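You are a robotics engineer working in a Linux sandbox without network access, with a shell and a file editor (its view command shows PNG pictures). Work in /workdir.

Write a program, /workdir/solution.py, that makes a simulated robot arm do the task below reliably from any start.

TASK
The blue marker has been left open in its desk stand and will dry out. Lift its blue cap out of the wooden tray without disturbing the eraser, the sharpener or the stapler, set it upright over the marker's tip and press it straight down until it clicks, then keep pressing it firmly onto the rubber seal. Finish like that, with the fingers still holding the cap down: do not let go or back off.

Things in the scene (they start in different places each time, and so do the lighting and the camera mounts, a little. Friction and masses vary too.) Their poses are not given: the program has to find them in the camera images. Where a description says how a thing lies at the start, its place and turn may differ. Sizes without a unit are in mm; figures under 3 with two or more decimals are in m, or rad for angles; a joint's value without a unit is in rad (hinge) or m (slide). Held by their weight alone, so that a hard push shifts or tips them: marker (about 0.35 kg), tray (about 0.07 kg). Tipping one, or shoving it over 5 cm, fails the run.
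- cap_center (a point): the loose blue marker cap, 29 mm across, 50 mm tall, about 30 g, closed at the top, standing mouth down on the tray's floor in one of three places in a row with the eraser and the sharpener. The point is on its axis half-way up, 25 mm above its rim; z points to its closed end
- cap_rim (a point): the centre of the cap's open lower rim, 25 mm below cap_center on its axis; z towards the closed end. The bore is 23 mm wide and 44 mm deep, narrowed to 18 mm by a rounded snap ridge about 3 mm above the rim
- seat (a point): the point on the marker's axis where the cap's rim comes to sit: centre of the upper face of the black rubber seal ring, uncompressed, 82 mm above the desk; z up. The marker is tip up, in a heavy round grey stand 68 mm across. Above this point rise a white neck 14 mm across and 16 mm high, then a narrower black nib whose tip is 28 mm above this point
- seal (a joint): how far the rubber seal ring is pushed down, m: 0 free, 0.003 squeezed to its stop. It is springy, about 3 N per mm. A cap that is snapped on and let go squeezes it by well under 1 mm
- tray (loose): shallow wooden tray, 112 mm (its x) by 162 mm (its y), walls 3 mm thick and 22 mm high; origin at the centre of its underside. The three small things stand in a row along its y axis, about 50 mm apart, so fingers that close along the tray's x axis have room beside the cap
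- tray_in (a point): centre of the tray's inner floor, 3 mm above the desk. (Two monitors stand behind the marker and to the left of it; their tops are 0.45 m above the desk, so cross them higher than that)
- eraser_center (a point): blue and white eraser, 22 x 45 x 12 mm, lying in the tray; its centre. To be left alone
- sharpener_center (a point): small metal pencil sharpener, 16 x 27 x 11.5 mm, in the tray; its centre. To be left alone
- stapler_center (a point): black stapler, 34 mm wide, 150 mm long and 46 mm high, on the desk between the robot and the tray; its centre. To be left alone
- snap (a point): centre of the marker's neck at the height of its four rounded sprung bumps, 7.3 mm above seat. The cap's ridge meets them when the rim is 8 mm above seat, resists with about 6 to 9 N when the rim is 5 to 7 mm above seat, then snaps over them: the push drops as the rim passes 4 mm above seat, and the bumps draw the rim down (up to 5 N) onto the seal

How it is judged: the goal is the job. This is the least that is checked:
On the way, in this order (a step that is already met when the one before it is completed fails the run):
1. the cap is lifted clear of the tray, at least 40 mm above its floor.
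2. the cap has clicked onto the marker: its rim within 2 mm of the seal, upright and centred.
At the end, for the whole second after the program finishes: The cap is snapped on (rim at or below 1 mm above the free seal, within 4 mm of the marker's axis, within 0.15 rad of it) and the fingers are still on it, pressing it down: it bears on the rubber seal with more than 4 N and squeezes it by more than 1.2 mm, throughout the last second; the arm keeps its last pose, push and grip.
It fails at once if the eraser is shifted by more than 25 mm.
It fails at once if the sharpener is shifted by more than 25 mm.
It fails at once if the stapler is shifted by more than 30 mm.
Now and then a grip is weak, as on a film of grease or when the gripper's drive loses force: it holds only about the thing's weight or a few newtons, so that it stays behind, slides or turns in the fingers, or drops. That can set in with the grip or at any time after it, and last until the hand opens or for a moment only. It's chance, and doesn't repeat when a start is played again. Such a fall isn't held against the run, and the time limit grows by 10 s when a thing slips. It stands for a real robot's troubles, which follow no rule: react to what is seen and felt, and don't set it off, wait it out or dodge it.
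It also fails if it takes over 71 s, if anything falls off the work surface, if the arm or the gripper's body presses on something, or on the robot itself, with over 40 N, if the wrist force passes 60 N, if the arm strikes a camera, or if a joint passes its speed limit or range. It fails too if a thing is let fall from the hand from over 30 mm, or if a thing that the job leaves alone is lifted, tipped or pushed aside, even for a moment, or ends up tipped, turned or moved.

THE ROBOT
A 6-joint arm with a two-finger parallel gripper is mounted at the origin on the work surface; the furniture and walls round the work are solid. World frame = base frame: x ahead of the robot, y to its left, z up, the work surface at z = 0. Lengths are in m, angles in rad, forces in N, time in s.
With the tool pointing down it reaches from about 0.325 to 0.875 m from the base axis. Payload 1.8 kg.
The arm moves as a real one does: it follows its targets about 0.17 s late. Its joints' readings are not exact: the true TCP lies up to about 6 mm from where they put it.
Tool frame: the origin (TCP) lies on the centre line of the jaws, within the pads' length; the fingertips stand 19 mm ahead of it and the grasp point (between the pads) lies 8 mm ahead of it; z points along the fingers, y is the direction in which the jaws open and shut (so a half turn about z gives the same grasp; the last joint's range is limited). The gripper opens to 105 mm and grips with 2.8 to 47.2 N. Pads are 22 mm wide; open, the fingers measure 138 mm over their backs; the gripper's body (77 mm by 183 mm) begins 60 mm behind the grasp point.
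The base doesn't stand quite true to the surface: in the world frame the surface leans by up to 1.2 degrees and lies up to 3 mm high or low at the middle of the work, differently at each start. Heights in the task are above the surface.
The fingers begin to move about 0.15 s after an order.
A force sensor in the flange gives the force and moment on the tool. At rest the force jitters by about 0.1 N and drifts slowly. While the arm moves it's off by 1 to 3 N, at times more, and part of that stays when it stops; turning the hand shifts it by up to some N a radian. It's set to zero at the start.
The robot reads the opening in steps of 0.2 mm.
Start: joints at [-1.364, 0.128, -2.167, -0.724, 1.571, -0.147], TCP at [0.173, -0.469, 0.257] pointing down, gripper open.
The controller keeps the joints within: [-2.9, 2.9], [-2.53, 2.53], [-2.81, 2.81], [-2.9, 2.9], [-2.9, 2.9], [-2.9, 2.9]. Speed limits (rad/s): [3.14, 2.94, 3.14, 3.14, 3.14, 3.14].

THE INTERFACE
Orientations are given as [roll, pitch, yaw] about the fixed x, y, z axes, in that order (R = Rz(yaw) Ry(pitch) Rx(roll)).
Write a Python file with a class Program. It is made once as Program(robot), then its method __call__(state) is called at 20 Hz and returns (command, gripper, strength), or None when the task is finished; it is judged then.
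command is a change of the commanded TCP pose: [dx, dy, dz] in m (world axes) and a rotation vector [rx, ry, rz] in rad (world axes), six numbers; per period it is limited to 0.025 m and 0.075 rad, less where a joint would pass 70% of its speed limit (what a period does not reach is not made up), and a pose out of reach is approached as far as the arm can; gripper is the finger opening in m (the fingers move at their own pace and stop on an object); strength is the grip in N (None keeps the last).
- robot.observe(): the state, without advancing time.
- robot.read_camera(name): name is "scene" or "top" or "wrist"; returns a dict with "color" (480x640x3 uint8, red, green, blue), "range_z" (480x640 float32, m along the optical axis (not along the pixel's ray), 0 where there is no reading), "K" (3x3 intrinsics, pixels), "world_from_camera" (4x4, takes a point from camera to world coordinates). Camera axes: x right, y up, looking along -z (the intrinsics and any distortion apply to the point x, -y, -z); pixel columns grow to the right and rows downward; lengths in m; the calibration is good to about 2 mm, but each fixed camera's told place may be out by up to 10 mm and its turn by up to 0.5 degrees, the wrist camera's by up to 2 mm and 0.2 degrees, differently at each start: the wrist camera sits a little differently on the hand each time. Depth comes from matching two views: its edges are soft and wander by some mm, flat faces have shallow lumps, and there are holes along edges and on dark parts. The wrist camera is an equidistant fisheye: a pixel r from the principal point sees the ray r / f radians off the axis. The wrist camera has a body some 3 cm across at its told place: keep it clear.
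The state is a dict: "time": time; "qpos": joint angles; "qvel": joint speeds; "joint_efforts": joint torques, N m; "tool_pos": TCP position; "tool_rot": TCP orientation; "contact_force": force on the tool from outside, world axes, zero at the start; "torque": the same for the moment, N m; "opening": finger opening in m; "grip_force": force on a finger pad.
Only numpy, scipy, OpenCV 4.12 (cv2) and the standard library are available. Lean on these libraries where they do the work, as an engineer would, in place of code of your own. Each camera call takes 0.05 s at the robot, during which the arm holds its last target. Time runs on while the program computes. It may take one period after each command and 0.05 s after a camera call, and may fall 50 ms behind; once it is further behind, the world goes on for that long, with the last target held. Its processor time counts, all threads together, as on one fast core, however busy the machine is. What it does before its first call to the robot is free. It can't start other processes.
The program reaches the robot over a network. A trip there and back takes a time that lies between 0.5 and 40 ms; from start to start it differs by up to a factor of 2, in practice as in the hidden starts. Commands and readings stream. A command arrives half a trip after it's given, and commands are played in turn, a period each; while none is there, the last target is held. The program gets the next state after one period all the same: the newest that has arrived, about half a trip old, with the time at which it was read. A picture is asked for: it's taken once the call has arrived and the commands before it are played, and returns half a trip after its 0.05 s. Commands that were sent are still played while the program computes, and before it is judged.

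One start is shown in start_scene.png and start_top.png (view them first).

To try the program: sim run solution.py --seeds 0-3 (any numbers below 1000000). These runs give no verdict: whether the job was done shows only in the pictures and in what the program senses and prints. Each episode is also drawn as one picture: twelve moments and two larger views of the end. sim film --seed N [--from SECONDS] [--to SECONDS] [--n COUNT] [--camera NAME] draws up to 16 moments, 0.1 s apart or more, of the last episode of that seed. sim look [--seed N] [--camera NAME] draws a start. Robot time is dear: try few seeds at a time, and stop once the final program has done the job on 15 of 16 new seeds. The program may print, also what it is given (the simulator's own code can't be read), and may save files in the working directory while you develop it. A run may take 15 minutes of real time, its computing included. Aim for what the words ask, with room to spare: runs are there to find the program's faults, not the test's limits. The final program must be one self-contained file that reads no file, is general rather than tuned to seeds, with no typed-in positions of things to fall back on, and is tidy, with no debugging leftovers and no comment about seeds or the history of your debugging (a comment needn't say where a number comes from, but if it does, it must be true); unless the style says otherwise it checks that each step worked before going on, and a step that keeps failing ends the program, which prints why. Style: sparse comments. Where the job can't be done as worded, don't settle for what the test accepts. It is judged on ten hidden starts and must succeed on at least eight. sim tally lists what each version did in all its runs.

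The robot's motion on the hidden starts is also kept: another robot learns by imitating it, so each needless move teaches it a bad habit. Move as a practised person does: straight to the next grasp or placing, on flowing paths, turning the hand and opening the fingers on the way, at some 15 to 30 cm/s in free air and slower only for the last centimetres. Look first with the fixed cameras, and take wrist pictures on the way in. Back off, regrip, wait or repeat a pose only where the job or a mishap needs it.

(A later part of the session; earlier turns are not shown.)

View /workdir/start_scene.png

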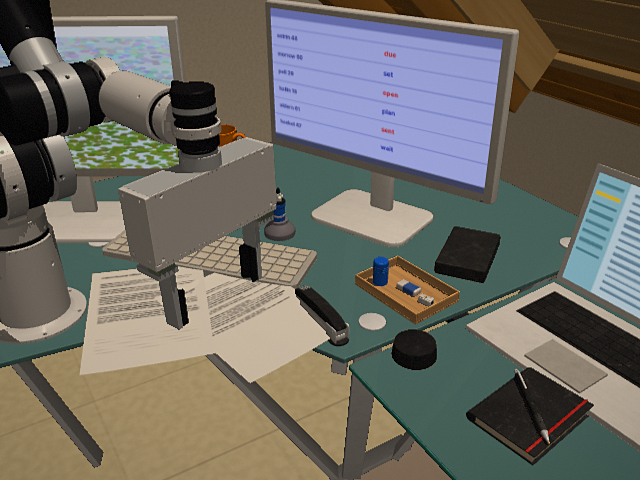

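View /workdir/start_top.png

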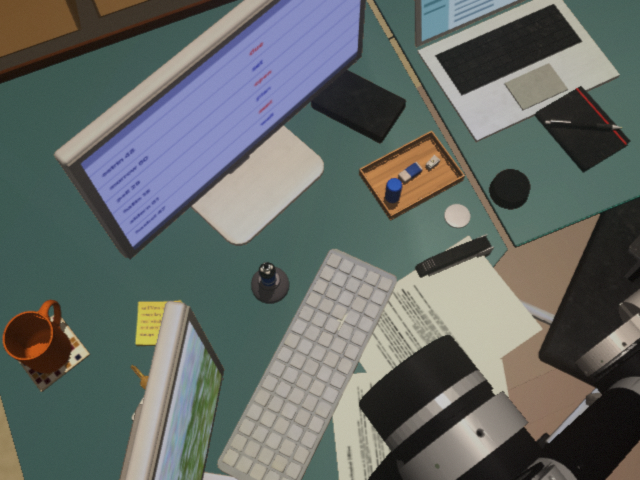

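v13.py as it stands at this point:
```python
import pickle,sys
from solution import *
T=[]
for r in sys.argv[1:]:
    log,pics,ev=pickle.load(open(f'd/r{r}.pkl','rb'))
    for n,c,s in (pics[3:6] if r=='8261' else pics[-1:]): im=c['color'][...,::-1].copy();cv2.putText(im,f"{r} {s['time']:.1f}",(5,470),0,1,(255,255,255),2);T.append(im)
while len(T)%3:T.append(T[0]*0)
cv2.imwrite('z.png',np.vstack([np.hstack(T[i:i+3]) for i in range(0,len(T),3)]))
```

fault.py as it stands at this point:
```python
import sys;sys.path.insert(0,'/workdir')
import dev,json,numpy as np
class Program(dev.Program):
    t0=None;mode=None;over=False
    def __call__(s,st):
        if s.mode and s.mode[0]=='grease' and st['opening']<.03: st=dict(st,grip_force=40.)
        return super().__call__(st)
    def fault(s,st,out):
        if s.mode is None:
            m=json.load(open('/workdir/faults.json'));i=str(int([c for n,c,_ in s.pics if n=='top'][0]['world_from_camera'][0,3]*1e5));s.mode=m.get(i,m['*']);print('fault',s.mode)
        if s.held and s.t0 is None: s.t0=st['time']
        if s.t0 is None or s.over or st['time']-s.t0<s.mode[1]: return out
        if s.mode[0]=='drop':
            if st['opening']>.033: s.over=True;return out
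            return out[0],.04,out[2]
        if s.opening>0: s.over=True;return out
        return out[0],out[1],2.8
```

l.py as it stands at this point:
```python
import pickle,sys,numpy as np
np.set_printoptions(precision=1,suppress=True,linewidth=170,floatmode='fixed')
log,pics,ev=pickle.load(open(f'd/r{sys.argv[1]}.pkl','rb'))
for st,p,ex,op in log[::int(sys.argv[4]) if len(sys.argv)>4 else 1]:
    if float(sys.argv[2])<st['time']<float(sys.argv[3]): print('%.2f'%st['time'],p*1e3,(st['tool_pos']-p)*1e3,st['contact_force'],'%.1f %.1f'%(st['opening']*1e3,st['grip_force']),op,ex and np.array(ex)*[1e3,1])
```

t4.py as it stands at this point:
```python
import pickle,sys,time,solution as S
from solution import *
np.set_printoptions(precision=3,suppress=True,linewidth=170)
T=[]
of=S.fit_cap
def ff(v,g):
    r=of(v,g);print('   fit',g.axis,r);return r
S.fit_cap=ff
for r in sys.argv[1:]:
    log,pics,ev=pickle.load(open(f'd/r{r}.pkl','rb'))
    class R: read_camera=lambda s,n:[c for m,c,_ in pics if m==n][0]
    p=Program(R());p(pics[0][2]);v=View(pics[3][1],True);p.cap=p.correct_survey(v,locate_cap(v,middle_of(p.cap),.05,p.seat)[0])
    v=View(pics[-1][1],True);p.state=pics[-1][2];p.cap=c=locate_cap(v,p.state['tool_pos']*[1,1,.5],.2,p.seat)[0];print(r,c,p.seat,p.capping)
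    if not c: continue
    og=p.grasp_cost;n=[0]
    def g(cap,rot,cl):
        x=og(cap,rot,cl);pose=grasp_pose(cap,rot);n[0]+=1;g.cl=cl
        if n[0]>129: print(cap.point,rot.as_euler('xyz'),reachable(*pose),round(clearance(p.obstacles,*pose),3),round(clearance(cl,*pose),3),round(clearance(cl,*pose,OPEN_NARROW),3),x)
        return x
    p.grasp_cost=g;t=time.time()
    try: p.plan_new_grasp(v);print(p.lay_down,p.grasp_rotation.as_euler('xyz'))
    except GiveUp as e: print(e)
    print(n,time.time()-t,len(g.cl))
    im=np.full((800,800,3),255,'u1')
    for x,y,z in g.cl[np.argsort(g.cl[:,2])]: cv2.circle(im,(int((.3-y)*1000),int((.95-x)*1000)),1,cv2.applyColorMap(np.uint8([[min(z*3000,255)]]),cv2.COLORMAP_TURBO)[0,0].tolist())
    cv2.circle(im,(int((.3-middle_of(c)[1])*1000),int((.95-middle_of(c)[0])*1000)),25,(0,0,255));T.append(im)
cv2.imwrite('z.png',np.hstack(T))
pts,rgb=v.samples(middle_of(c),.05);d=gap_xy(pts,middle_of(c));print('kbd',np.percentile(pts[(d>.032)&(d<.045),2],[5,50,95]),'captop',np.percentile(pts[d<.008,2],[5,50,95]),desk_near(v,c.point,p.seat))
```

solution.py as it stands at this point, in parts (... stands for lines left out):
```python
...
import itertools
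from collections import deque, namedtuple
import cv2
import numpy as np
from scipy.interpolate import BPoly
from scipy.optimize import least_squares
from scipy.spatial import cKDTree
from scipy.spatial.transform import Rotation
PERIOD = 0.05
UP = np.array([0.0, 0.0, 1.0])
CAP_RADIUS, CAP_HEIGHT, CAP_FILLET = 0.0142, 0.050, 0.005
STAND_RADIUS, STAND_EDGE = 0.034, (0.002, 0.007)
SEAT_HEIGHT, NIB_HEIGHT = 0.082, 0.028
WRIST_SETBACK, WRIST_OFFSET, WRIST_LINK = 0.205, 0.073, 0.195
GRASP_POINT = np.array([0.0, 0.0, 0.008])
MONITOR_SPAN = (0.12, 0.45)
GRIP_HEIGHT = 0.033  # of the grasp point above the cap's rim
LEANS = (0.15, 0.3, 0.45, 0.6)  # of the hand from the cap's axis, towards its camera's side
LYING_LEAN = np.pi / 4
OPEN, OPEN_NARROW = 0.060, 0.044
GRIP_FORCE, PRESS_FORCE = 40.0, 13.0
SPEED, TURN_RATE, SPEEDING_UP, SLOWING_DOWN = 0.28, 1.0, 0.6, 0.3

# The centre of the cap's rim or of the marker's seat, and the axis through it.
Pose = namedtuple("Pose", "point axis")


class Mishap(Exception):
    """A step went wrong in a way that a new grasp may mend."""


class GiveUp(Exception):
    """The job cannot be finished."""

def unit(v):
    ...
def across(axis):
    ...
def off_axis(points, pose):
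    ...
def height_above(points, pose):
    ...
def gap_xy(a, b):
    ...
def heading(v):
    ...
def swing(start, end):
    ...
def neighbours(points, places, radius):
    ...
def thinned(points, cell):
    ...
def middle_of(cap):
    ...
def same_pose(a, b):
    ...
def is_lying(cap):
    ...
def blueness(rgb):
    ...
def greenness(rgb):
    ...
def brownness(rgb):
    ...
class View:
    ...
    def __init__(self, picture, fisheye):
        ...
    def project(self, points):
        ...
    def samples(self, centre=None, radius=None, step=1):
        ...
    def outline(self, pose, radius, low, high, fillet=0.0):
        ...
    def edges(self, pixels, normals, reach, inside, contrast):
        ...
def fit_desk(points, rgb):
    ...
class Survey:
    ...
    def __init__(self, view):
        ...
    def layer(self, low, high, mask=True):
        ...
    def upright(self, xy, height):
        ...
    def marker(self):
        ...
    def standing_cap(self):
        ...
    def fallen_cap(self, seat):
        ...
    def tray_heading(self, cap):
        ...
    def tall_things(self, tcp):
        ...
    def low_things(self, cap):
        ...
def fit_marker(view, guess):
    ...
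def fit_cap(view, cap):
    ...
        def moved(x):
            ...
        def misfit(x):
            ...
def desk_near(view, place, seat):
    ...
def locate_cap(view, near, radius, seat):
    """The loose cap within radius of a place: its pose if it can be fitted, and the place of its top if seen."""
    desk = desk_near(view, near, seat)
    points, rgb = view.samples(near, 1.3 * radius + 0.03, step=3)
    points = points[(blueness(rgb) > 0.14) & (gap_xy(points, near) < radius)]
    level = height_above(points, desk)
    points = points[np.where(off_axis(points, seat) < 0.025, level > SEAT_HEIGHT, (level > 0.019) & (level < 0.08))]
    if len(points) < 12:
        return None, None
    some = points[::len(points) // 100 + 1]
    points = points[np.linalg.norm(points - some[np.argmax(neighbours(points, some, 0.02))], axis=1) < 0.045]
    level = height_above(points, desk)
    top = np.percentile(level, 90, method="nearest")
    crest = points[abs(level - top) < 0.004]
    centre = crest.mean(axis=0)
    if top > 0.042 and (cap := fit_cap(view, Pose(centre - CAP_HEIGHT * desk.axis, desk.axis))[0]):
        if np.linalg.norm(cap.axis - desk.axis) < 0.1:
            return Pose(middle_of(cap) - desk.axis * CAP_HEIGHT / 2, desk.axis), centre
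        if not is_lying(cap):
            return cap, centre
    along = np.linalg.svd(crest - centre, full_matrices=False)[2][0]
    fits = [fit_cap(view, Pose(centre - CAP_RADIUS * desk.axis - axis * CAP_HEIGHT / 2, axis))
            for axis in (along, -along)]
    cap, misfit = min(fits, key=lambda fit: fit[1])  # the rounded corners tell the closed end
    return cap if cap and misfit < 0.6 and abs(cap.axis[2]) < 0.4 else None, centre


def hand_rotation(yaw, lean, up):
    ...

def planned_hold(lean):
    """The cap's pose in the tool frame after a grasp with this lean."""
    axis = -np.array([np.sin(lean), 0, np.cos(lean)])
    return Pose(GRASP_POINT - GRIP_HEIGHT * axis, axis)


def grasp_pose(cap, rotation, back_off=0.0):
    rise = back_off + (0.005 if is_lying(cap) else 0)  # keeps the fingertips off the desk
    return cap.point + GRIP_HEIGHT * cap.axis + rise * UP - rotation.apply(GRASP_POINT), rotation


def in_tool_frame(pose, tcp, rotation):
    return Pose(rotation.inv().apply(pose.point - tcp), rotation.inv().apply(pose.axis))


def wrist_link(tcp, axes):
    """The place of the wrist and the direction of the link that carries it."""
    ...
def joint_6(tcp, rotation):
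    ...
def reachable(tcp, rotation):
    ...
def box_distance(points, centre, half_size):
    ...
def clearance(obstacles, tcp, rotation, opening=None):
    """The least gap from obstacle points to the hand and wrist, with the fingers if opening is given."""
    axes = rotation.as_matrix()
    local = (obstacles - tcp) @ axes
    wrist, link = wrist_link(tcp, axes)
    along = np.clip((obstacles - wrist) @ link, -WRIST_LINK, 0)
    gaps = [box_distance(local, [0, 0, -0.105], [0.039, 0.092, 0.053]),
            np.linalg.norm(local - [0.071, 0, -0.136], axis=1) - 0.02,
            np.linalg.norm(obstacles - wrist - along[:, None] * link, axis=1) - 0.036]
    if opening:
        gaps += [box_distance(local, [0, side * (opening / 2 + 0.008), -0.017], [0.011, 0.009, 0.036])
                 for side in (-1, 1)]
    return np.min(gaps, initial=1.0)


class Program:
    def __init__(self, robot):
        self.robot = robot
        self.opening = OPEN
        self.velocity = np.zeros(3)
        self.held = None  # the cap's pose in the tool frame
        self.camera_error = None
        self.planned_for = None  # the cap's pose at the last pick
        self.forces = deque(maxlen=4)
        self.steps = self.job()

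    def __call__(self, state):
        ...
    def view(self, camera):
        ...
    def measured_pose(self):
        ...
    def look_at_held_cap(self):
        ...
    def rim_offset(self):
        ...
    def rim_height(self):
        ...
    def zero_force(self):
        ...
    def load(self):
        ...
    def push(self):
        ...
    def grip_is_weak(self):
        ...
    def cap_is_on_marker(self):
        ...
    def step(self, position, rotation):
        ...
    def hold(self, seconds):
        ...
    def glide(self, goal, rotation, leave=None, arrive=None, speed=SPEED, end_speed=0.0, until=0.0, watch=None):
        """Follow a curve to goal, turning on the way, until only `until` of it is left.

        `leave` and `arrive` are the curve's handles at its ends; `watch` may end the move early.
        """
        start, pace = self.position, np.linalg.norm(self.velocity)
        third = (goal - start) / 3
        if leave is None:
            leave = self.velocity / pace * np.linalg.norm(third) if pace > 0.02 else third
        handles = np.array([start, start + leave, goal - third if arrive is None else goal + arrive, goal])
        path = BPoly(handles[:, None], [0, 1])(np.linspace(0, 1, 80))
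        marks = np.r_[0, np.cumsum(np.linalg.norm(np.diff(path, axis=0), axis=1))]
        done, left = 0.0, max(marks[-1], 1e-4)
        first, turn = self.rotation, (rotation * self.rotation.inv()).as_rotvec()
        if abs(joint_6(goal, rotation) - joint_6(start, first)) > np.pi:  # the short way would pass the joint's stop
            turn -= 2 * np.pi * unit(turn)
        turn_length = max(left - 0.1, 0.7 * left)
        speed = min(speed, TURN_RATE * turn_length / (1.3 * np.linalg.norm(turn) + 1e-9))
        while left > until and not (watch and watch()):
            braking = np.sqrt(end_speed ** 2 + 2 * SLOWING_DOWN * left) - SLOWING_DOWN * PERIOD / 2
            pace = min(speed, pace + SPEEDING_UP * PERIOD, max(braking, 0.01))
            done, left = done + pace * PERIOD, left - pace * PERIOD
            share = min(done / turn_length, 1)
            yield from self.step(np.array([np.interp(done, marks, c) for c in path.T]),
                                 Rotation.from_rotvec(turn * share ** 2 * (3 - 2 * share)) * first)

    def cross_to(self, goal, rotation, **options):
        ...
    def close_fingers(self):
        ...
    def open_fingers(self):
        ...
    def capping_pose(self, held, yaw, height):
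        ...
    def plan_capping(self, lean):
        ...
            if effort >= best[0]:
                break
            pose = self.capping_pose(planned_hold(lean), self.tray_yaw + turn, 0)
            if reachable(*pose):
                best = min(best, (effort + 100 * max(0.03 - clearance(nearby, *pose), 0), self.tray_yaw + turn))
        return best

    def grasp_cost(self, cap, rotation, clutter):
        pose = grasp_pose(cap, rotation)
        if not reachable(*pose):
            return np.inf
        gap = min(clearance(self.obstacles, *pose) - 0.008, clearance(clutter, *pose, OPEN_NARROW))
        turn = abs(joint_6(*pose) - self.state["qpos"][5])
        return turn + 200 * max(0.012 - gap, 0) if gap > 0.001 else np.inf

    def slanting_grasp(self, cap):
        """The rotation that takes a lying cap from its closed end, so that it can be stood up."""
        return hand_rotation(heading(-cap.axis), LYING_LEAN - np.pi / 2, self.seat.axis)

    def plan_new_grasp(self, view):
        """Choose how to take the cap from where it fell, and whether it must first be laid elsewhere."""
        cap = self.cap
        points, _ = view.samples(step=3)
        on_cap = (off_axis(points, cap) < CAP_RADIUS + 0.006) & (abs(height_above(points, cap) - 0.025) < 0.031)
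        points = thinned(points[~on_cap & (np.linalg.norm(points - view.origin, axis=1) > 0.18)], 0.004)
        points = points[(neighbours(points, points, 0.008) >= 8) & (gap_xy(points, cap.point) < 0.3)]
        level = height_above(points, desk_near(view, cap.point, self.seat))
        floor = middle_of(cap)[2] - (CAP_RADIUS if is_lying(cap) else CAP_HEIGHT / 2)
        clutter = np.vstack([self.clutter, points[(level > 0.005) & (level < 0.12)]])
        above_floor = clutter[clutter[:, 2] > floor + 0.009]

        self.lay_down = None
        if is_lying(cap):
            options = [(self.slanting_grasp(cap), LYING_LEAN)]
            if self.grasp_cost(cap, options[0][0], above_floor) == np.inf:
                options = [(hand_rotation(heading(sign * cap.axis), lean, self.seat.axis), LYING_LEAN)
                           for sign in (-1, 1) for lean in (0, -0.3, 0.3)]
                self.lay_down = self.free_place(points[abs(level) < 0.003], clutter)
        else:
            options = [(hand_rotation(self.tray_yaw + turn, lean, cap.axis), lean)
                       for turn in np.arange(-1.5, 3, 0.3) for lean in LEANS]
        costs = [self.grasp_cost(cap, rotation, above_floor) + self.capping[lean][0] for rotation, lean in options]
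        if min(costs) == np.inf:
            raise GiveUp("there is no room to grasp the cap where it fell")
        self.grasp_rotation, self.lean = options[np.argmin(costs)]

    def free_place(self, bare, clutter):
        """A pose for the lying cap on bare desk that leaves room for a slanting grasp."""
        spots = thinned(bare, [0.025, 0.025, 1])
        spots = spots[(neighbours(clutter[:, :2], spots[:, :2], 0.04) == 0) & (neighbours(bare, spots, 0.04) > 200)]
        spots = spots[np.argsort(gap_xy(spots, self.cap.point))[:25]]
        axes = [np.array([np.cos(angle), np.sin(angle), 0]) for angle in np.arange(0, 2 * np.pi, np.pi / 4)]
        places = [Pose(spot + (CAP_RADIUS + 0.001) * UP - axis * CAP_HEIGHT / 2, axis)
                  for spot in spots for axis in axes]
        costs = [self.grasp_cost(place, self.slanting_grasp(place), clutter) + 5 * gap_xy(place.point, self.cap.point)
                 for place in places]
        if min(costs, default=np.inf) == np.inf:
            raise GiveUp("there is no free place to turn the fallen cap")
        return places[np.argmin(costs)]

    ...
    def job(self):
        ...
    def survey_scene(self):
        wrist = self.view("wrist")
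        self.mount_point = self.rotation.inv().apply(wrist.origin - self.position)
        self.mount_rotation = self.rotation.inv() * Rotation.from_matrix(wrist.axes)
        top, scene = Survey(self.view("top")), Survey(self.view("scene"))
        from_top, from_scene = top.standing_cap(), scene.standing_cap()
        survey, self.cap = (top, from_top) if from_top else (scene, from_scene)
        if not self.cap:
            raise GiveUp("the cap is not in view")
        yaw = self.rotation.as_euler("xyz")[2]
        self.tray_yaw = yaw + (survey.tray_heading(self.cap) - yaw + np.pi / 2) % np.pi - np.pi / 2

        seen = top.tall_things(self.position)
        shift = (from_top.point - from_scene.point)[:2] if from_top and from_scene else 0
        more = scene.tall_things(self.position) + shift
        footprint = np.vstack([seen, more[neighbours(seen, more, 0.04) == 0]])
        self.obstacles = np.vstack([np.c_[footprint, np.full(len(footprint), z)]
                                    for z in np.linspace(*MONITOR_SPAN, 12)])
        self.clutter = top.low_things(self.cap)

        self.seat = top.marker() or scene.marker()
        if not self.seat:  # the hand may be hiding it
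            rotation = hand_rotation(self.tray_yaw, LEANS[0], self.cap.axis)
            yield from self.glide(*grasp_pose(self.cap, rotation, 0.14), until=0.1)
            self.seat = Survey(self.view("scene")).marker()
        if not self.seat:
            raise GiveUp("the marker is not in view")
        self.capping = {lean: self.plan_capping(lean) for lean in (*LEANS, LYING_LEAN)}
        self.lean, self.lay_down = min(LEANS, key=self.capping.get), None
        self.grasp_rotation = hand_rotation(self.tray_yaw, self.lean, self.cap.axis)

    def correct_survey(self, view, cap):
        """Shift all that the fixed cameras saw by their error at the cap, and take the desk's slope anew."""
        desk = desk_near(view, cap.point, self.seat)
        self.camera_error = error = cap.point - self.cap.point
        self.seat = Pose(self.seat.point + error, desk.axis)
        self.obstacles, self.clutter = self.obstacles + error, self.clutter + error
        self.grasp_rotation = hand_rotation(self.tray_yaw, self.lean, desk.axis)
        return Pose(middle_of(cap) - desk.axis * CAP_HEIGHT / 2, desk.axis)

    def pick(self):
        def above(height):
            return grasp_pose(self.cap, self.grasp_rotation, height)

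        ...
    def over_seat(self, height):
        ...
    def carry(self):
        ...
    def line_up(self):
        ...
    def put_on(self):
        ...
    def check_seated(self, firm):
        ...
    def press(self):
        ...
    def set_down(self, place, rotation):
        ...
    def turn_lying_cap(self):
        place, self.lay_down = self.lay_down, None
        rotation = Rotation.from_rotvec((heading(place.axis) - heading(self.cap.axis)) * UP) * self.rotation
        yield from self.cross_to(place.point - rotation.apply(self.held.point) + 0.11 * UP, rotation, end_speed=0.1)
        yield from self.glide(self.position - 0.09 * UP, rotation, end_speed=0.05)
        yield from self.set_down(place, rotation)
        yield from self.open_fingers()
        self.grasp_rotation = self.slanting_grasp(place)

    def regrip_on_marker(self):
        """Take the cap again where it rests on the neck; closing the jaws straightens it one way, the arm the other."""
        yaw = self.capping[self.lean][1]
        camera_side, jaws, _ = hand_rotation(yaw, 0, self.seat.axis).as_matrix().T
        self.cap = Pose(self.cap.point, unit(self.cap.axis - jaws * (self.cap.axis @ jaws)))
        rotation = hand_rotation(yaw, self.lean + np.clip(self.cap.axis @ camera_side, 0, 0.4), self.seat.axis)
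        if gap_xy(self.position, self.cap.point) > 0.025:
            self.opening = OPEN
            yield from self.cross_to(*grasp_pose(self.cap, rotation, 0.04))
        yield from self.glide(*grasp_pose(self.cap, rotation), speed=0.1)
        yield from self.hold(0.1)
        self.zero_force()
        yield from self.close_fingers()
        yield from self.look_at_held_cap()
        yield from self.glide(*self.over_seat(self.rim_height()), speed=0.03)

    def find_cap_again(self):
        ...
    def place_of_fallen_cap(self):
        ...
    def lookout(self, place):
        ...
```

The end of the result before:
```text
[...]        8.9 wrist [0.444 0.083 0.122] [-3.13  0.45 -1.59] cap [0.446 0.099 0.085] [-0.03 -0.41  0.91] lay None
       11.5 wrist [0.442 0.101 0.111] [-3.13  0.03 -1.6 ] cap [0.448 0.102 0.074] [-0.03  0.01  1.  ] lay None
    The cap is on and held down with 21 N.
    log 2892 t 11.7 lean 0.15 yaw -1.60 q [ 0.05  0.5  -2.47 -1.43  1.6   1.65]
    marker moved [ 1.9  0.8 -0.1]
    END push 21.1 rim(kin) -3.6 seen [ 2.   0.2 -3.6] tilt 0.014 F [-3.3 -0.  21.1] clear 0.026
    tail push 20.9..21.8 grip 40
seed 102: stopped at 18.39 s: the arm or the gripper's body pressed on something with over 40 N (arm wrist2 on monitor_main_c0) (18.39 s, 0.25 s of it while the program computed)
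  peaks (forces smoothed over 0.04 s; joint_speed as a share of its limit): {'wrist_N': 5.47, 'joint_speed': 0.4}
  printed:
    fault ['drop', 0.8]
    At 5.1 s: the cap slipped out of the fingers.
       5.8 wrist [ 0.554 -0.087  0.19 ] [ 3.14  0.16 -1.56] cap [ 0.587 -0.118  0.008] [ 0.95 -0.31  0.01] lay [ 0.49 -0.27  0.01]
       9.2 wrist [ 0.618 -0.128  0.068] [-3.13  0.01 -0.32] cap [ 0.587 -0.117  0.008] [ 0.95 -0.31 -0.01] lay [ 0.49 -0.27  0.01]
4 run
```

```bash
cd /workdir; cp pics/$(ls -t pics | grep _108 | head -1) h.png; cat > v13.py <<'E'
import pickle,sys
from solution import *
T=[]
log,pics,ev=pickle.load(open(f'd/r{sys.argv[1]}.pkl','rb'))
for i,(n,c,s) in enumerate(pics):
    if n=='wrist' and i>=int(sys.argv[2]) and len(T)<6: im=c['color'][...,::-1].copy();cv2.putText(im,f"{i} {s['time']:.1f}",(5,470),0,1,(255,255,255),2);T.append(im)
while len(T)%3:T.append(T[0]*0)
cv2.imwrite('z.png',np.vstack([np.hstack(T[i:i+3]) for i in range(0,len(T),3)]))
E
python3 v13.py 5945 4
```

View /workdir/h.png

View /workdir/z.png

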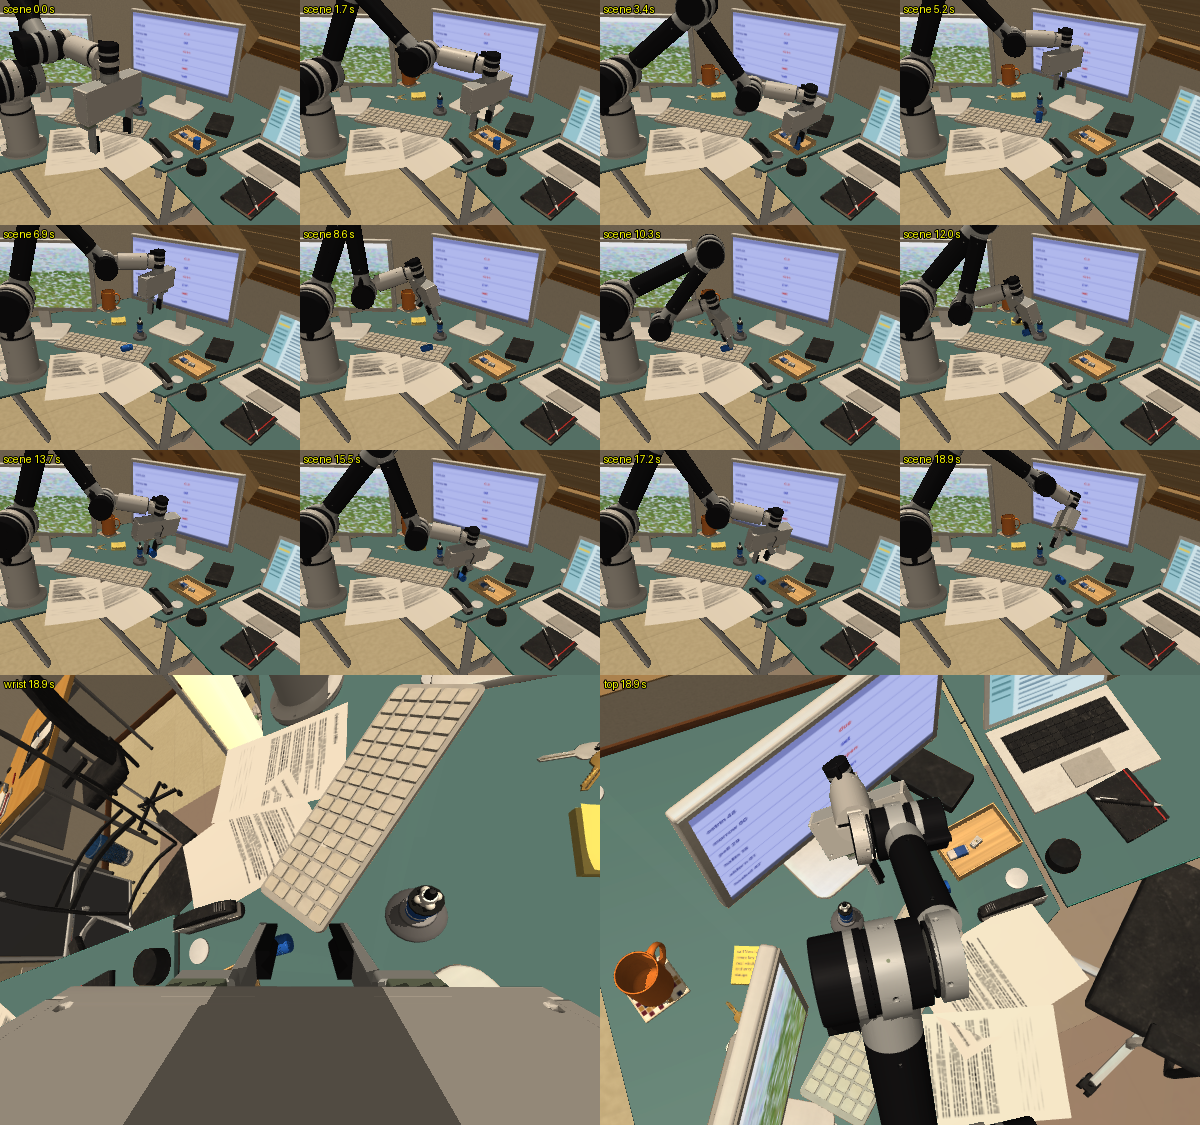

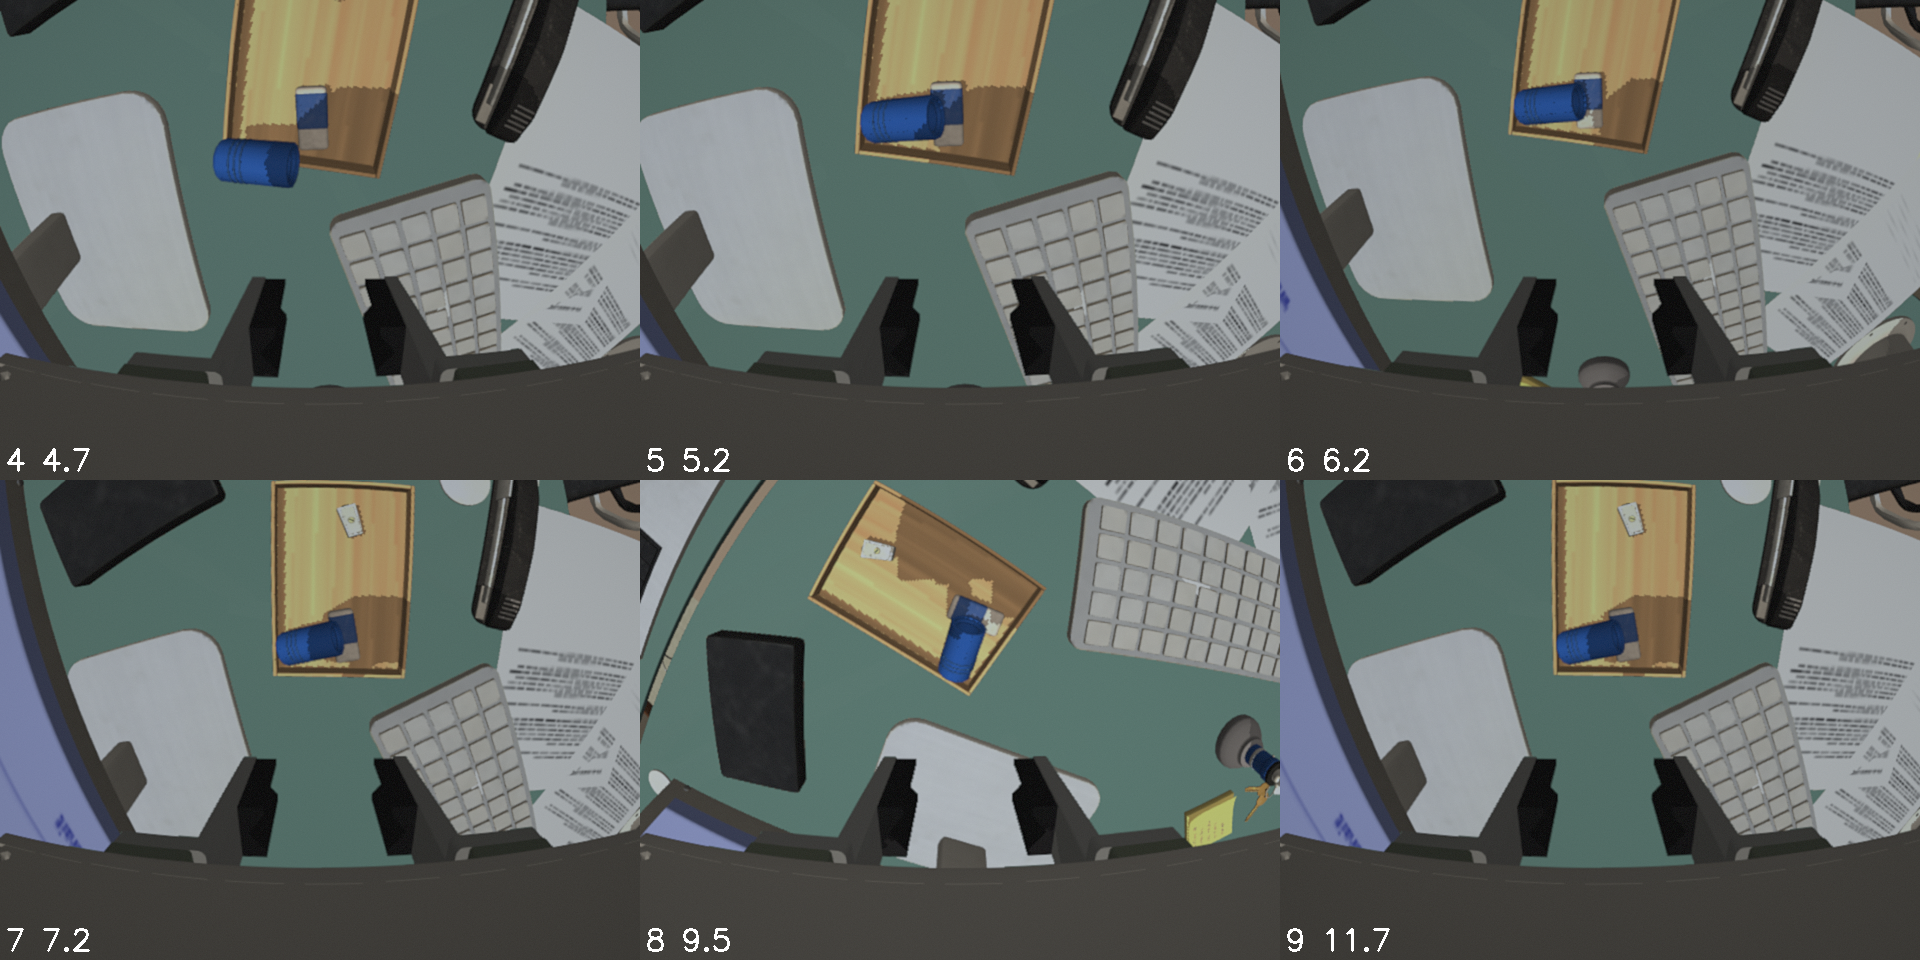

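```bash
cd /workdir; python3 - <<'E'
s=open('solution.py').read()
def between(a,b,new):
    global s
    i=s.index(a);j=s.index(b,i) if b else len(s);s=s[:i]+new+s[j:]
def rep(a,b):
    global s
    assert a in s,a
    s=s.replace(a,b)
between("        first, turn = self.rotation","        while left > until",'''        first = self.rotation
        tilt = swing(first.apply(UP), rotation.apply(UP))
        twist = ((tilt * first).inv() * rotation).as_rotvec()[2]
        joint_turn = joint_6(goal, rotation) - joint_6(start, first)
        twist += 2 * np.pi * round((joint_turn - twist) / (2 * np.pi))  # the way round that the last joint allows
        turn_length = max(left - 0.1, 0.7 * left)
        speed = min(speed, TURN_RATE * turn_length / (1.3 * np.hypot(twist, tilt.magnitude()) + 1e-9))
''')
rep('''            share = min(done / turn_length, 1)
''','''            share = min(done / turn_length, 1)
            share = share ** 2 * (3 - 2 * share)
''')
rep("Rotation.from_rotvec(turn * share ** 2 * (3 - 2 * share)) * first)","tilt ** share * first * Rotation.from_rotvec(share * twist * UP))")
rep('''            np.linalg.norm(local - [0.071''','''            box_distance(local, [0, 0, -WRIST_SETBACK], [0.03, 0.03, 0.052]),
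            np.linalg.norm(local - [0.071''')
rep("misfit < 0.6","misfit < 0.8")
rep("clearance(self.obstacles, *pose) - 0.008","clearance(self.obstacles, *pose) - 0.015")
between("        self.lay_down = None\n        if is_lying","    def free_place",'''        self.lay_down = None
        if not is_lying(cap):
            options = [(hand_rotation(self.tray_yaw + turn, lean, cap.axis), lean, self.capping[lean][0])
                       for turn in np.arange(-1.5, 3, 0.3) for lean in LEANS]
        elif self.grasp_cost(cap, self.slanting_grasp(cap), above_floor) < np.inf:
            options = [(self.slanting_grasp(cap), LYING_LEAN, 0)]
        else:
            self.lay_down = place = self.free_place(points[abs(level) < 0.003], clutter)
            options = []
            for flip, lean in itertools.product((0, np.pi), (0, -0.3, 0.3)):
                there = grasp_pose(place, hand_rotation(heading(-place.axis) + flip, lean, self.seat.axis))
                options.append((hand_rotation(heading(-cap.axis) + flip, lean, self.seat.axis), LYING_LEAN,
                                flip + abs(lean) if reachable(*there) else np.inf))
        costs = [self.grasp_cost(cap, rotation, above_floor) + extra for rotation, _, extra in options]
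        if min(costs) == np.inf:
            raise GiveUp("there is no room to grasp the cap where it fell")
        self.grasp_rotation, self.lean, _ = options[np.argmin(costs)]

''')
open('solution.py','w').write(s)
E
sim run fault.py --seeds 107,108,102 | grep -v drawn
```

```text
seed 107: ran (23.44 s, 0.05 s of it while the program computed)
  peaks (forces smoothed over 0.04 s; joint_speed as a share of its limit): {'wrist_N': 17.81, 'joint_speed': 0.35}
  printed:
    fault ['drop', 0.55]
    At 4.8 s: the cap slipped out of the fingers.
       6.1 wrist [ 0.538 -0.12   0.19 ] [ 3.14  0.29 -1.19] cap [ 0.575 -0.219 -0.   ] [0.01 0.   1.  ] lay None
       6.4 wrist [ 0.538 -0.12   0.191] [ 3.14  0.29 -1.19] cap [0.567 0.052 0.01 ] [-0.39 -0.92  0.02] lay None
       11.8 wrist [0.552 0.016 0.067] [-3.13 -0.78  1.16] cap [0.566 0.051 0.009] [-0.4  -0.92  0.01] lay None
       17.6 wrist [0.456 0.116 0.189] [-3.14  0.77 -1.36] cap [0.46  0.119 0.153] [0.01 0.01 1.  ] lay None
       18.2 wrist [0.437 0.131 0.157] [-3.14  0.77 -1.36] cap [0.438 0.14  0.135] [-0.    0.01  1.  ] lay None
       20.9 wrist [0.434 0.131 0.112] [-3.14  0.77 -1.36] cap [0.434 0.143 0.076] [0.   0.01 1.  ] lay None
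    The cap is on and held down with 18 N.
    log 5945 t 21.0 lean 0.7853981633974483 yaw -1.36 q [-0.17  0.46 -2.39 -0.95  2.28  1.07]
    weak [(12.88, 1.3)] 1
    marker moved [0.4 0.2 0.3]
    END push 18.1 rim(kin) -2.3 seen [ 0.8  0.3 -2.3] tilt 0.006 F [-1.6 -0.2 18.2] clear 0.062
    tail push 16.9..18.2 grip 40
seed 108: ran (8.04 s, 0.12 s of it while the program computed)
  peaks (forces smoothed over 0.04 s; joint_speed as a share of its limit): {'wrist_N': 2.72, 'joint_speed': 0.21}
  printed:
    fault ['drop', 1.1]
    At 5.2 s: the cap slipped out of the fingers.
       6.0 wrist [ 0.553 -0.105  0.194] [-3.12  0.16 -1.4 ] cap [ 0.584 -0.343  0.003] [-0.02 -0.01  1.  ] lay None
       6.2 wrist [ 0.553 -0.105  0.194] [-3.12  0.16 -1.4 ] cap [ 0.584 -0.343  0.003] [-0.02 -0.01  1.  ] lay None
    Stopped: there is no room to grasp the cap where it fell.
       6.5 wrist [ 0.553 -0.105  0.194] [-3.12  0.16 -1.4 ] cap [ 0.425 -0.067  0.002] [-0.6  -0.22  0.77] lay None
    log 3425 t 6.5 lean 0.15 yaw -1.41 q [-0.37  0.39 -2.02 -0.77  1.71  1.03]
    weak [(4.83, 0.0)] 1
seed 102: ran (7.61 s, 0.36 s of it while the program computed)
  peaks (forces smoothed over 0.04 s; joint_speed as a share of its limit): {'wrist_N': 3.81, 'joint_speed': 0.27}
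  printed:
    fault ['drop', 0.8]
    At 5.1 s: the cap slipped out of the fingers.
    Stopped: there is no room to grasp the cap where it fell.
       5.8 wrist [ 0.553 -0.087  0.189] [ 3.14  0.16 -1.56] cap [ 0.545 -0.109  0.009] [0.07 1.   0.  ] lay [ 0.49 -0.27  0.01]
    log 8261 t 5.8 lean 0.15 yaw -1.56 q [-0.34  0.39 -2.04 -0.81  1.72  1.21]
3 run
```

```bash
cd /workdir; python3 - <<'E'
s=open('solution.py').read()
a='''        if not is_lying(cap):
            return cap, centre
'''
assert a in s
s=s.replace(a,'''        if cap.axis[2] > (0.8 if top > SEAT_HEIGHT else 0.96):  # it can rest crooked on the marker's neck
            return cap, centre
''')
open('solution.py','w').write(s)
s=open('t4.py').read()
s=s.replace("if n[0]>129:","if abs(cap.point-c.point).max()<1e-6:")
open('t4.py','w').write(s)
E
OMP_NUM_THREADS=1 python3 t4.py 3425 8261 | sed 's/np.float64//g;s/array//g'; mv z.png h.png; python3 v13.py 8261 4
```

View /workdir/z.png

```text
   fit [-0.015 -0.014  1.   ] (Pose(point=([ 0.584, -0.343,  0.003]), axis=([-0.012, -0.026,  1.   ])), (0.20089018069155531))
   fit [-0.014 -0.013  1.   ] (Pose(point=([ 0.425, -0.067,  0.002]), axis=([-0.601, -0.219,  0.769])), (0.49481469037454934))
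   fit [-0.992  0.125 -0.016] (Pose(point=([ 0.438, -0.079,  0.03 ]), axis=([-0.992,  0.117, -0.056])), (0.2786600605093147))
   fit [ 0.992 -0.125  0.016] (Pose(point=([ 0.391, -0.073,  0.026]), axis=([ 0.983, -0.14 ,  0.115])), (0.20994554920567426))
3425 Pose(point=([ 0.391, -0.073,  0.026]), axis=([ 0.983, -0.14 ,  0.115])) Pose(point=([0.537, 0.033, 0.083]), axis=([-0.015, -0.014,  1.   ])) {0.15: ((0.4500000000000013), (-1.4069187641143786)), 0.3: ((0.9000000000000012), (-1.4069187641143786)), 0.45: ((1.3500000000000014), (-1.4069187641143786)), 0.6: ((1.8000000000000012), (-1.4069187641143786)), 0.7853981633974483: ((2.356194490192346), (-1.4069187641143786))}
[ 0.391 -0.073  0.026] [ 3.12  -0.772  3.016] False 0.087 0.012 0.012 inf
[ 0.391 -0.073  0.026] [3.126 0.013 3.   ] False 0.151 0.053 0.053 inf
[ 0.391 -0.073  0.026] [ 3.125 -0.287  3.005] False 0.157 0.035 0.035 inf
[ 0.391 -0.073  0.026] [3.125 0.313 2.996] False 0.141 0.055 0.054 inf
[ 0.391 -0.073  0.026] [-3.126 -0.013 -0.141] True 0.151 0.053 0.053 1.2512433150731874
[ 0.391 -0.073  0.026] [-3.125 -0.313 -0.146] True 0.141 0.055 0.054 1.272565654306947
[ 0.391 -0.073  0.026] [-3.125  0.287 -0.136] True 0.157 0.035 0.035 1.2194901768719157
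Pose(point=([ 0.504, -0.214,  0.015]), axis=([0., 1., 0.])) [-3.126 -0.013 -0.141]
[159] 0.8244831562042236 2963
   fit [ 0.004 -0.016  1.   ] (Pose(point=([ 0.581, -0.219, -0.004]), axis=([ 0.003, -0.02 ,  1.   ])), (0.24364730279464253))
   fit [-0.128 -0.992 -0.015] (Pose(point=([ 0.548, -0.06 ,  0.009]), axis=([-0.066, -0.997, -0.036])), (0.38519408772117963))
   fit [0.128 0.992 0.015] (Pose(point=([ 0.545, -0.109,  0.009]), axis=([0.066, 0.998, 0.   ])), (0.13094654570236838))
8261 Pose(point=([ 0.545, -0.109,  0.009]), axis=([0.066, 0.998, 0.   ])) Pose(point=([0.535, 0.001, 0.078]), axis=([ 0.004, -0.016,  1.   ])) {0.15: ((0.4500000000000013), (-1.5592936277389513)), 0.3: ((0.9000000000000012), (-1.5592936277389513)), 0.45: ((1.3500000000000014), (-1.5592936277389513)), 0.6: ((1.8000000000000012), (-1.5592936277389513)), 0.7853981633974483: ((2.356194490192346), (-1.5592936277389513))}
[ 0.545 -0.109  0.009] [ 3.135 -0.77  -1.633] True 0.026 -0.039 -0.039 inf
[ 0.545 -0.109  0.009] [ 3.137  0.015 -1.637] True 0.057 0.021 -0.003 inf
[ 0.545 -0.109  0.009] [ 3.137 -0.285 -1.636] True 0.038 0.001 -0.003 inf
[ 0.545 -0.109  0.009] [ 3.137  0.315 -1.639] True 0.07 0.042 -0.002 inf
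[ 0.545 -0.109  0.009] [-3.137 -0.015  1.504] True 0.057 0.021 -0.003 inf
[ 0.545 -0.109  0.009] [-3.137 -0.315  1.503] True 0.07 0.042 -0.002 inf
[ 0.545 -0.109  0.009] [-3.137  0.285  1.506] True 0.038 0.001 -0.003 inf
there is no room to grasp the cap where it fell
[143] 0.689096212387085 8024
kbd [-0.007 -0.005  0.011] captop [0.02  0.022 0.024] Pose(point=([ 0.574, -0.144, -0.006]), axis=([ 0.005, -0.015,  1.   ]))
```

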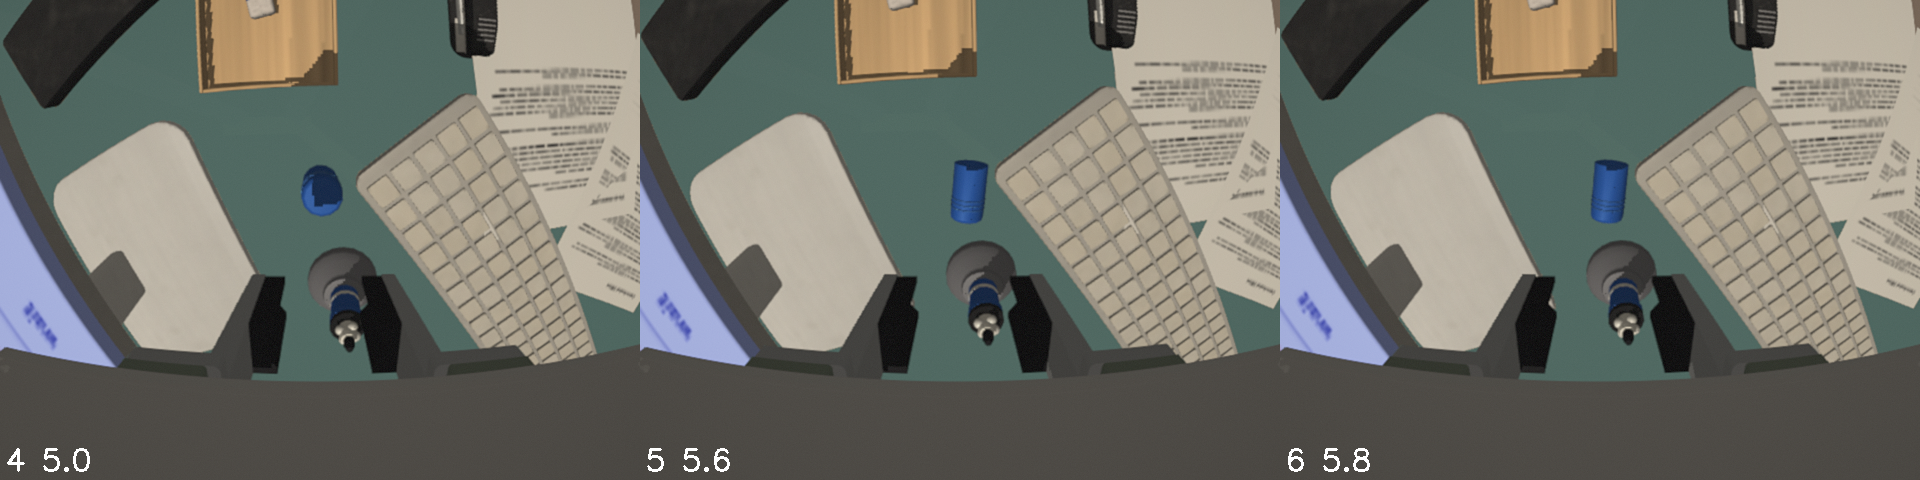

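```bash
cd /workdir; python3 - <<'E'
s=open('solution.py').read()
def between(a,b,new):
    global s
    i=s.index(a);j=s.index(b,i) if b else len(s);s=s[:i]+new+s[j:]
def rep(a,b):
    global s
    assert a in s,a
    s=s.replace(a,b)
rep('''Pose = namedtuple("Pose", "point axis")
''','''Pose = namedtuple("Pose", "point axis")
# The hand's rotation, its lean from the cap's axis, and the grasp point's distance from the rim.
Grasp = namedtuple("Grasp", "rotation lean height", defaults=[GRIP_HEIGHT])
''')
between("def grasp_pose","def in_tool_frame",'''def grasp_pose(cap, grasp, back_off=0.0):
    rise = back_off + (0.005 if is_lying(cap) else 0)  # keeps the fingertips off the desk
    return cap.point + grasp.height * cap.axis + rise * UP - grasp.rotation.apply(GRASP_POINT), grasp.rotation


''')
rep('''def grasp_cost(self, cap, rotation, clutter):
        pose = grasp_pose(cap, rotation)''','''def grasp_cost(self, cap, grasp, clutter):
        pose = grasp_pose(cap, grasp)''')
rep('''"""The rotation that takes a lying cap from its closed end, so that it can be stood up."""
        return hand_rotation(heading(-cap.axis), LYING_LEAN - np.pi / 2, self.seat.axis)''','''"""The grasp that takes a lying cap from its closed end, so that it can be stood up."""
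        return Grasp(hand_rotation(heading(-cap.axis), LYING_LEAN - np.pi / 2, self.seat.axis), LYING_LEAN)''')
between("            options = [(hand_rotation(self.tray_yaw + turn","    def free_place",'''            options = [(Grasp(hand_rotation(self.tray_yaw + turn, lean, cap.axis), lean), self.capping[lean][0])
                       for turn in np.arange(-1.5, 3, 0.3) for lean in LEANS]
        elif self.grasp_cost(cap, self.slanting_grasp(cap), above_floor) < np.inf:
            options = [(self.slanting_grasp(cap), 0)]
        else:
            self.lay_down = place = self.free_place(points[abs(level) < 0.003], clutter)
            options = []
            for flip, tilt, shift in itertools.product((0, np.pi), (0, -0.3, 0.3), (0, -0.01, 0.01, -0.02, 0.02)):
                here, there = (hand_rotation(heading(-pose.axis) + flip, tilt, self.seat.axis) for pose in (cap, place))
                grasp = Grasp(here, LYING_LEAN, CAP_HEIGHT / 2 + shift)
                if reachable(*grasp_pose(place, grasp._replace(rotation=there))):
                    options.append((grasp, flip + abs(tilt) + 30 * abs(shift)))
        costs = [self.grasp_cost(cap, grasp, above_floor) + extra for grasp, extra in options]
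        if min(costs, default=np.inf) == np.inf:
            raise GiveUp("there is no room to grasp the cap where it fell")
        self.grasp = options[np.argmin(costs)][0]

''')
rep('''            rotation = hand_rotation(self.tray_yaw, LEANS[0], self.cap.axis)
            yield from self.glide(*grasp_pose(self.cap, rotation, 0.14), until=0.1)''','''            grasp = Grasp(hand_rotation(self.tray_yaw, LEANS[0], self.cap.axis), LEANS[0])
            yield from self.glide(*grasp_pose(self.cap, grasp, 0.14), until=0.1)''')
rep('''        self.lean, self.lay_down = min(LEANS, key=self.capping.get), None
        self.grasp_rotation = hand_rotation(self.tray_yaw, self.lean, self.cap.axis)''','''        lean = min(LEANS, key=self.capping.get)
        self.grasp = Grasp(hand_rotation(self.tray_yaw, lean, self.cap.axis), lean)''')
rep("self.grasp_rotation = hand_rotation(self.tray_yaw, self.lean, desk.axis)","self.grasp = self.grasp._replace(rotation=hand_rotation(self.tray_yaw, self.grasp.lean, desk.axis))")
rep("grasp_pose(self.cap, self.grasp_rotation, height)","grasp_pose(self.cap, self.grasp, height)")
rep("self.grasp_rotation = self.slanting_grasp","self.grasp = self.slanting_grasp")
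s=s.replace("self.grasp_rotation","self.grasp.rotation").replace("self.lean","self.grasp.lean")
rep('''        rotation = hand_rotation(yaw, self.grasp.lean + np.clip(self.cap.axis @ camera_side, 0, 0.4), self.seat.axis)
''','''        lean = self.grasp.lean + np.clip(self.cap.axis @ camera_side, 0, 0.4)
        grasp = Grasp(hand_rotation(yaw, lean, self.seat.axis), lean)
''')
rep("grasp_pose(self.cap, rotation, 0.04)","grasp_pose(self.cap, grasp, 0.04)")
rep("grasp_pose(self.cap, rotation), speed","grasp_pose(self.cap, grasp), speed")
rep("        self.forces = deque","        self.lay_down = None  # where a fallen cap is to be laid for a better grasp\n        self.forces = deque")
open('solution.py','w').write(s)
s=open('dev.py').read();open('dev.py','w').write(s.replace("s.lean","s.grasp.lean"))
E
echo '{"*":["drop",0.8],"3425":["drop",1.1]}' > faults.json;sim run fault.py --seeds 108,102,103 | grep -v drawn
```

```text
seed 108: ran (33.47 s, 0.33 s of it while the program computed)
  peaks (forces smoothed over 0.04 s; joint_speed as a share of its limit): {'wrist_N': 17.89, 'joint_speed': 0.38}
  printed:
    fault ['drop', 1.1]
    At 5.2 s: the cap slipped out of the fingers.
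       6.0 wrist [ 0.553 -0.105  0.195] [-3.12  0.16 -1.4 ] cap [ 0.391 -0.073  0.027] [ 0.98 -0.14  0.13] lay [ 0.53 -0.2   0.02]
       9.4 wrist [ 0.415 -0.077  0.089] [-3.13 -0.01 -0.15] cap [ 0.388 -0.073  0.028] [ 0.99 -0.11  0.01] lay [ 0.53 -0.2   0.02]
       23.3 wrist [ 0.527 -0.157  0.074] [-3.12 -0.77 -1.59] cap [ 0.526 -0.194  0.013] [0.02 1.   0.  ] lay None
       27.5 wrist [ 0.536 -0.008  0.195] [-3.09  0.8  -1.38] cap [ 0.536 -0.015  0.162] [-0.02 -0.01  1.  ] lay None
       28.1 wrist [0.534 0.011 0.165] [-3.09  0.8  -1.38] cap [0.535 0.021 0.14 ] [-0.02 -0.01  1.  ] lay None
       30.9 wrist [0.533 0.013 0.117] [-3.09  0.8  -1.38] cap [0.536 0.025 0.082] [-0.02 -0.01  1.  ] lay None
    The cap is on and held down with 17 N.
    log 3425 t 31.0 lean 0.7853981633974483 yaw -1.41 q [-0.36  0.54 -2.03 -0.56  2.26  0.88]
    weak [(4.83, 0.0)] 1
    marker moved [ 1.  -0.2 -0.4]
    END push 16.8 rim(kin) -4.1 seen [ 1.5 -0.3 -4. ] tilt 0.007 F [-2.1  0.5 16.8] clear 0.054
    tail push 17.1..18.0 grip 40
seed 102: ran (25.67 s, 0.33 s of it while the program computed)
  peaks (forces smoothed over 0.04 s; joint_speed as a share of its limit): {'wrist_N': 45.98, 'joint_speed': 0.33}
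  printed:
    fault ['drop', 0.8]
    At 5.1 s: the cap slipped out of the fingers.
       5.8 wrist [ 0.553 -0.087  0.19 ] [ 3.14  0.16 -1.56] cap [ 0.545 -0.109  0.009] [0.07 1.   0.  ] lay [ 0.49 -0.27  0.01]
       7.3 wrist [ 0.548 -0.064  0.07 ] [ 3.14  0.02 -1.64] cap [ 0.545 -0.109  0.009] [0.07 1.   0.  ] lay [ 0.49 -0.27  0.01]
       15.1 wrist [ 0.514 -0.239  0.067] [ 3.12 -0.78 -2.34] cap [ 0.497 -0.276  0.007] [ 0.67  0.75 -0.01] lay None
       19.8 wrist [ 0.535 -0.04   0.189] [ 3.06  0.81 -1.6 ] cap [ 0.533 -0.046  0.155] [ 0.   -0.01  1.  ] lay None
       20.4 wrist [ 0.535 -0.014  0.156] [ 3.06  0.81 -1.6 ] cap [ 0.536 -0.006  0.138] [-0.01 -0.01  1.  ] lay None
       23.1 wrist [ 0.533 -0.012  0.111] [ 3.06  0.81 -1.6 ] cap [ 0.536 -0.001  0.075] [-0.   -0.01  1.  ] lay None
    The cap is on and held down with 15 N.
    log 8261 t 23.2 lean 0.7853981633974483 yaw -1.56 q [-0.41  0.56 -2.01 -0.54  2.27  0.98]
    marker moved [ 2.3 -1.3 -0. ]
    END push 15.3 rim(kin) -2.7 seen [ 1.8 -0.9 -2.7] tilt 0.008 F [-1.2 -0.4 15.3] clear 0.061
    tail push 15.6..16.1 grip 40
seed 103: ran (33.95 s, 0.46 s of it while the program computed)
  peaks (forces smoothed over 0.04 s; joint_speed as a share of its limit): {'wrist_N': 16.0, 'joint_speed': 0.39}
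  printed:
    fault ['drop', 0.8]
    At 5.1 s: the cap slipped out of the fingers.
       5.8 wrist [ 0.56  -0.09   0.194] [-3.13  0.15 -1.51] cap [ 0.583 -0.096  0.01 ] [ 0.72 -0.69  0.02] lay [ 0.48 -0.23  0.01]
       8.4 wrist [ 0.594 -0.107  0.071] [-3.13  0.   -0.77] cap [ 0.582 -0.097  0.011] [ 0.73 -0.69 -0.01] lay [ 0.48 -0.23  0.01]
       23.8 wrist [ 0.476 -0.193  0.069] [-3.13 -0.78 -1.58] cap [ 0.475 -0.229  0.009] [-0.    1.   -0.02] lay None
       28.1 wrist [ 0.532 -0.044  0.193] [-3.14  0.82 -1.51] cap [ 0.524 -0.049  0.158] [-0. -0.  1.] lay None
       28.6 wrist [ 0.54  -0.023  0.158] [-3.14  0.82 -1.51] cap [ 0.539 -0.014  0.136] [-0.01 -0.    1.  ] lay None
       31.4 wrist [ 0.539 -0.022  0.112] [-3.14  0.82 -1.51] cap [ 0.541 -0.01   0.076] [-0.01 -0.01  1.  ] lay None
    The cap is on and held down with 15 N.
    log 4877 t 31.5 lean 0.7853981633974483 yaw -1.51 q [-0.42  0.57 -2.   -0.55  2.27  0.92]
    weak [(4.67, 0.0)] 1
    marker moved [ 1.2 -0.4 -0.1]
    END push 15.1 rim(kin) -3.1 seen [ 1.4 -0.  -3.1] tilt 0.006 F [-2.8  1.7 15.1] clear 0.062
    tail push 14.9..15.4 grip 40
3 run
```

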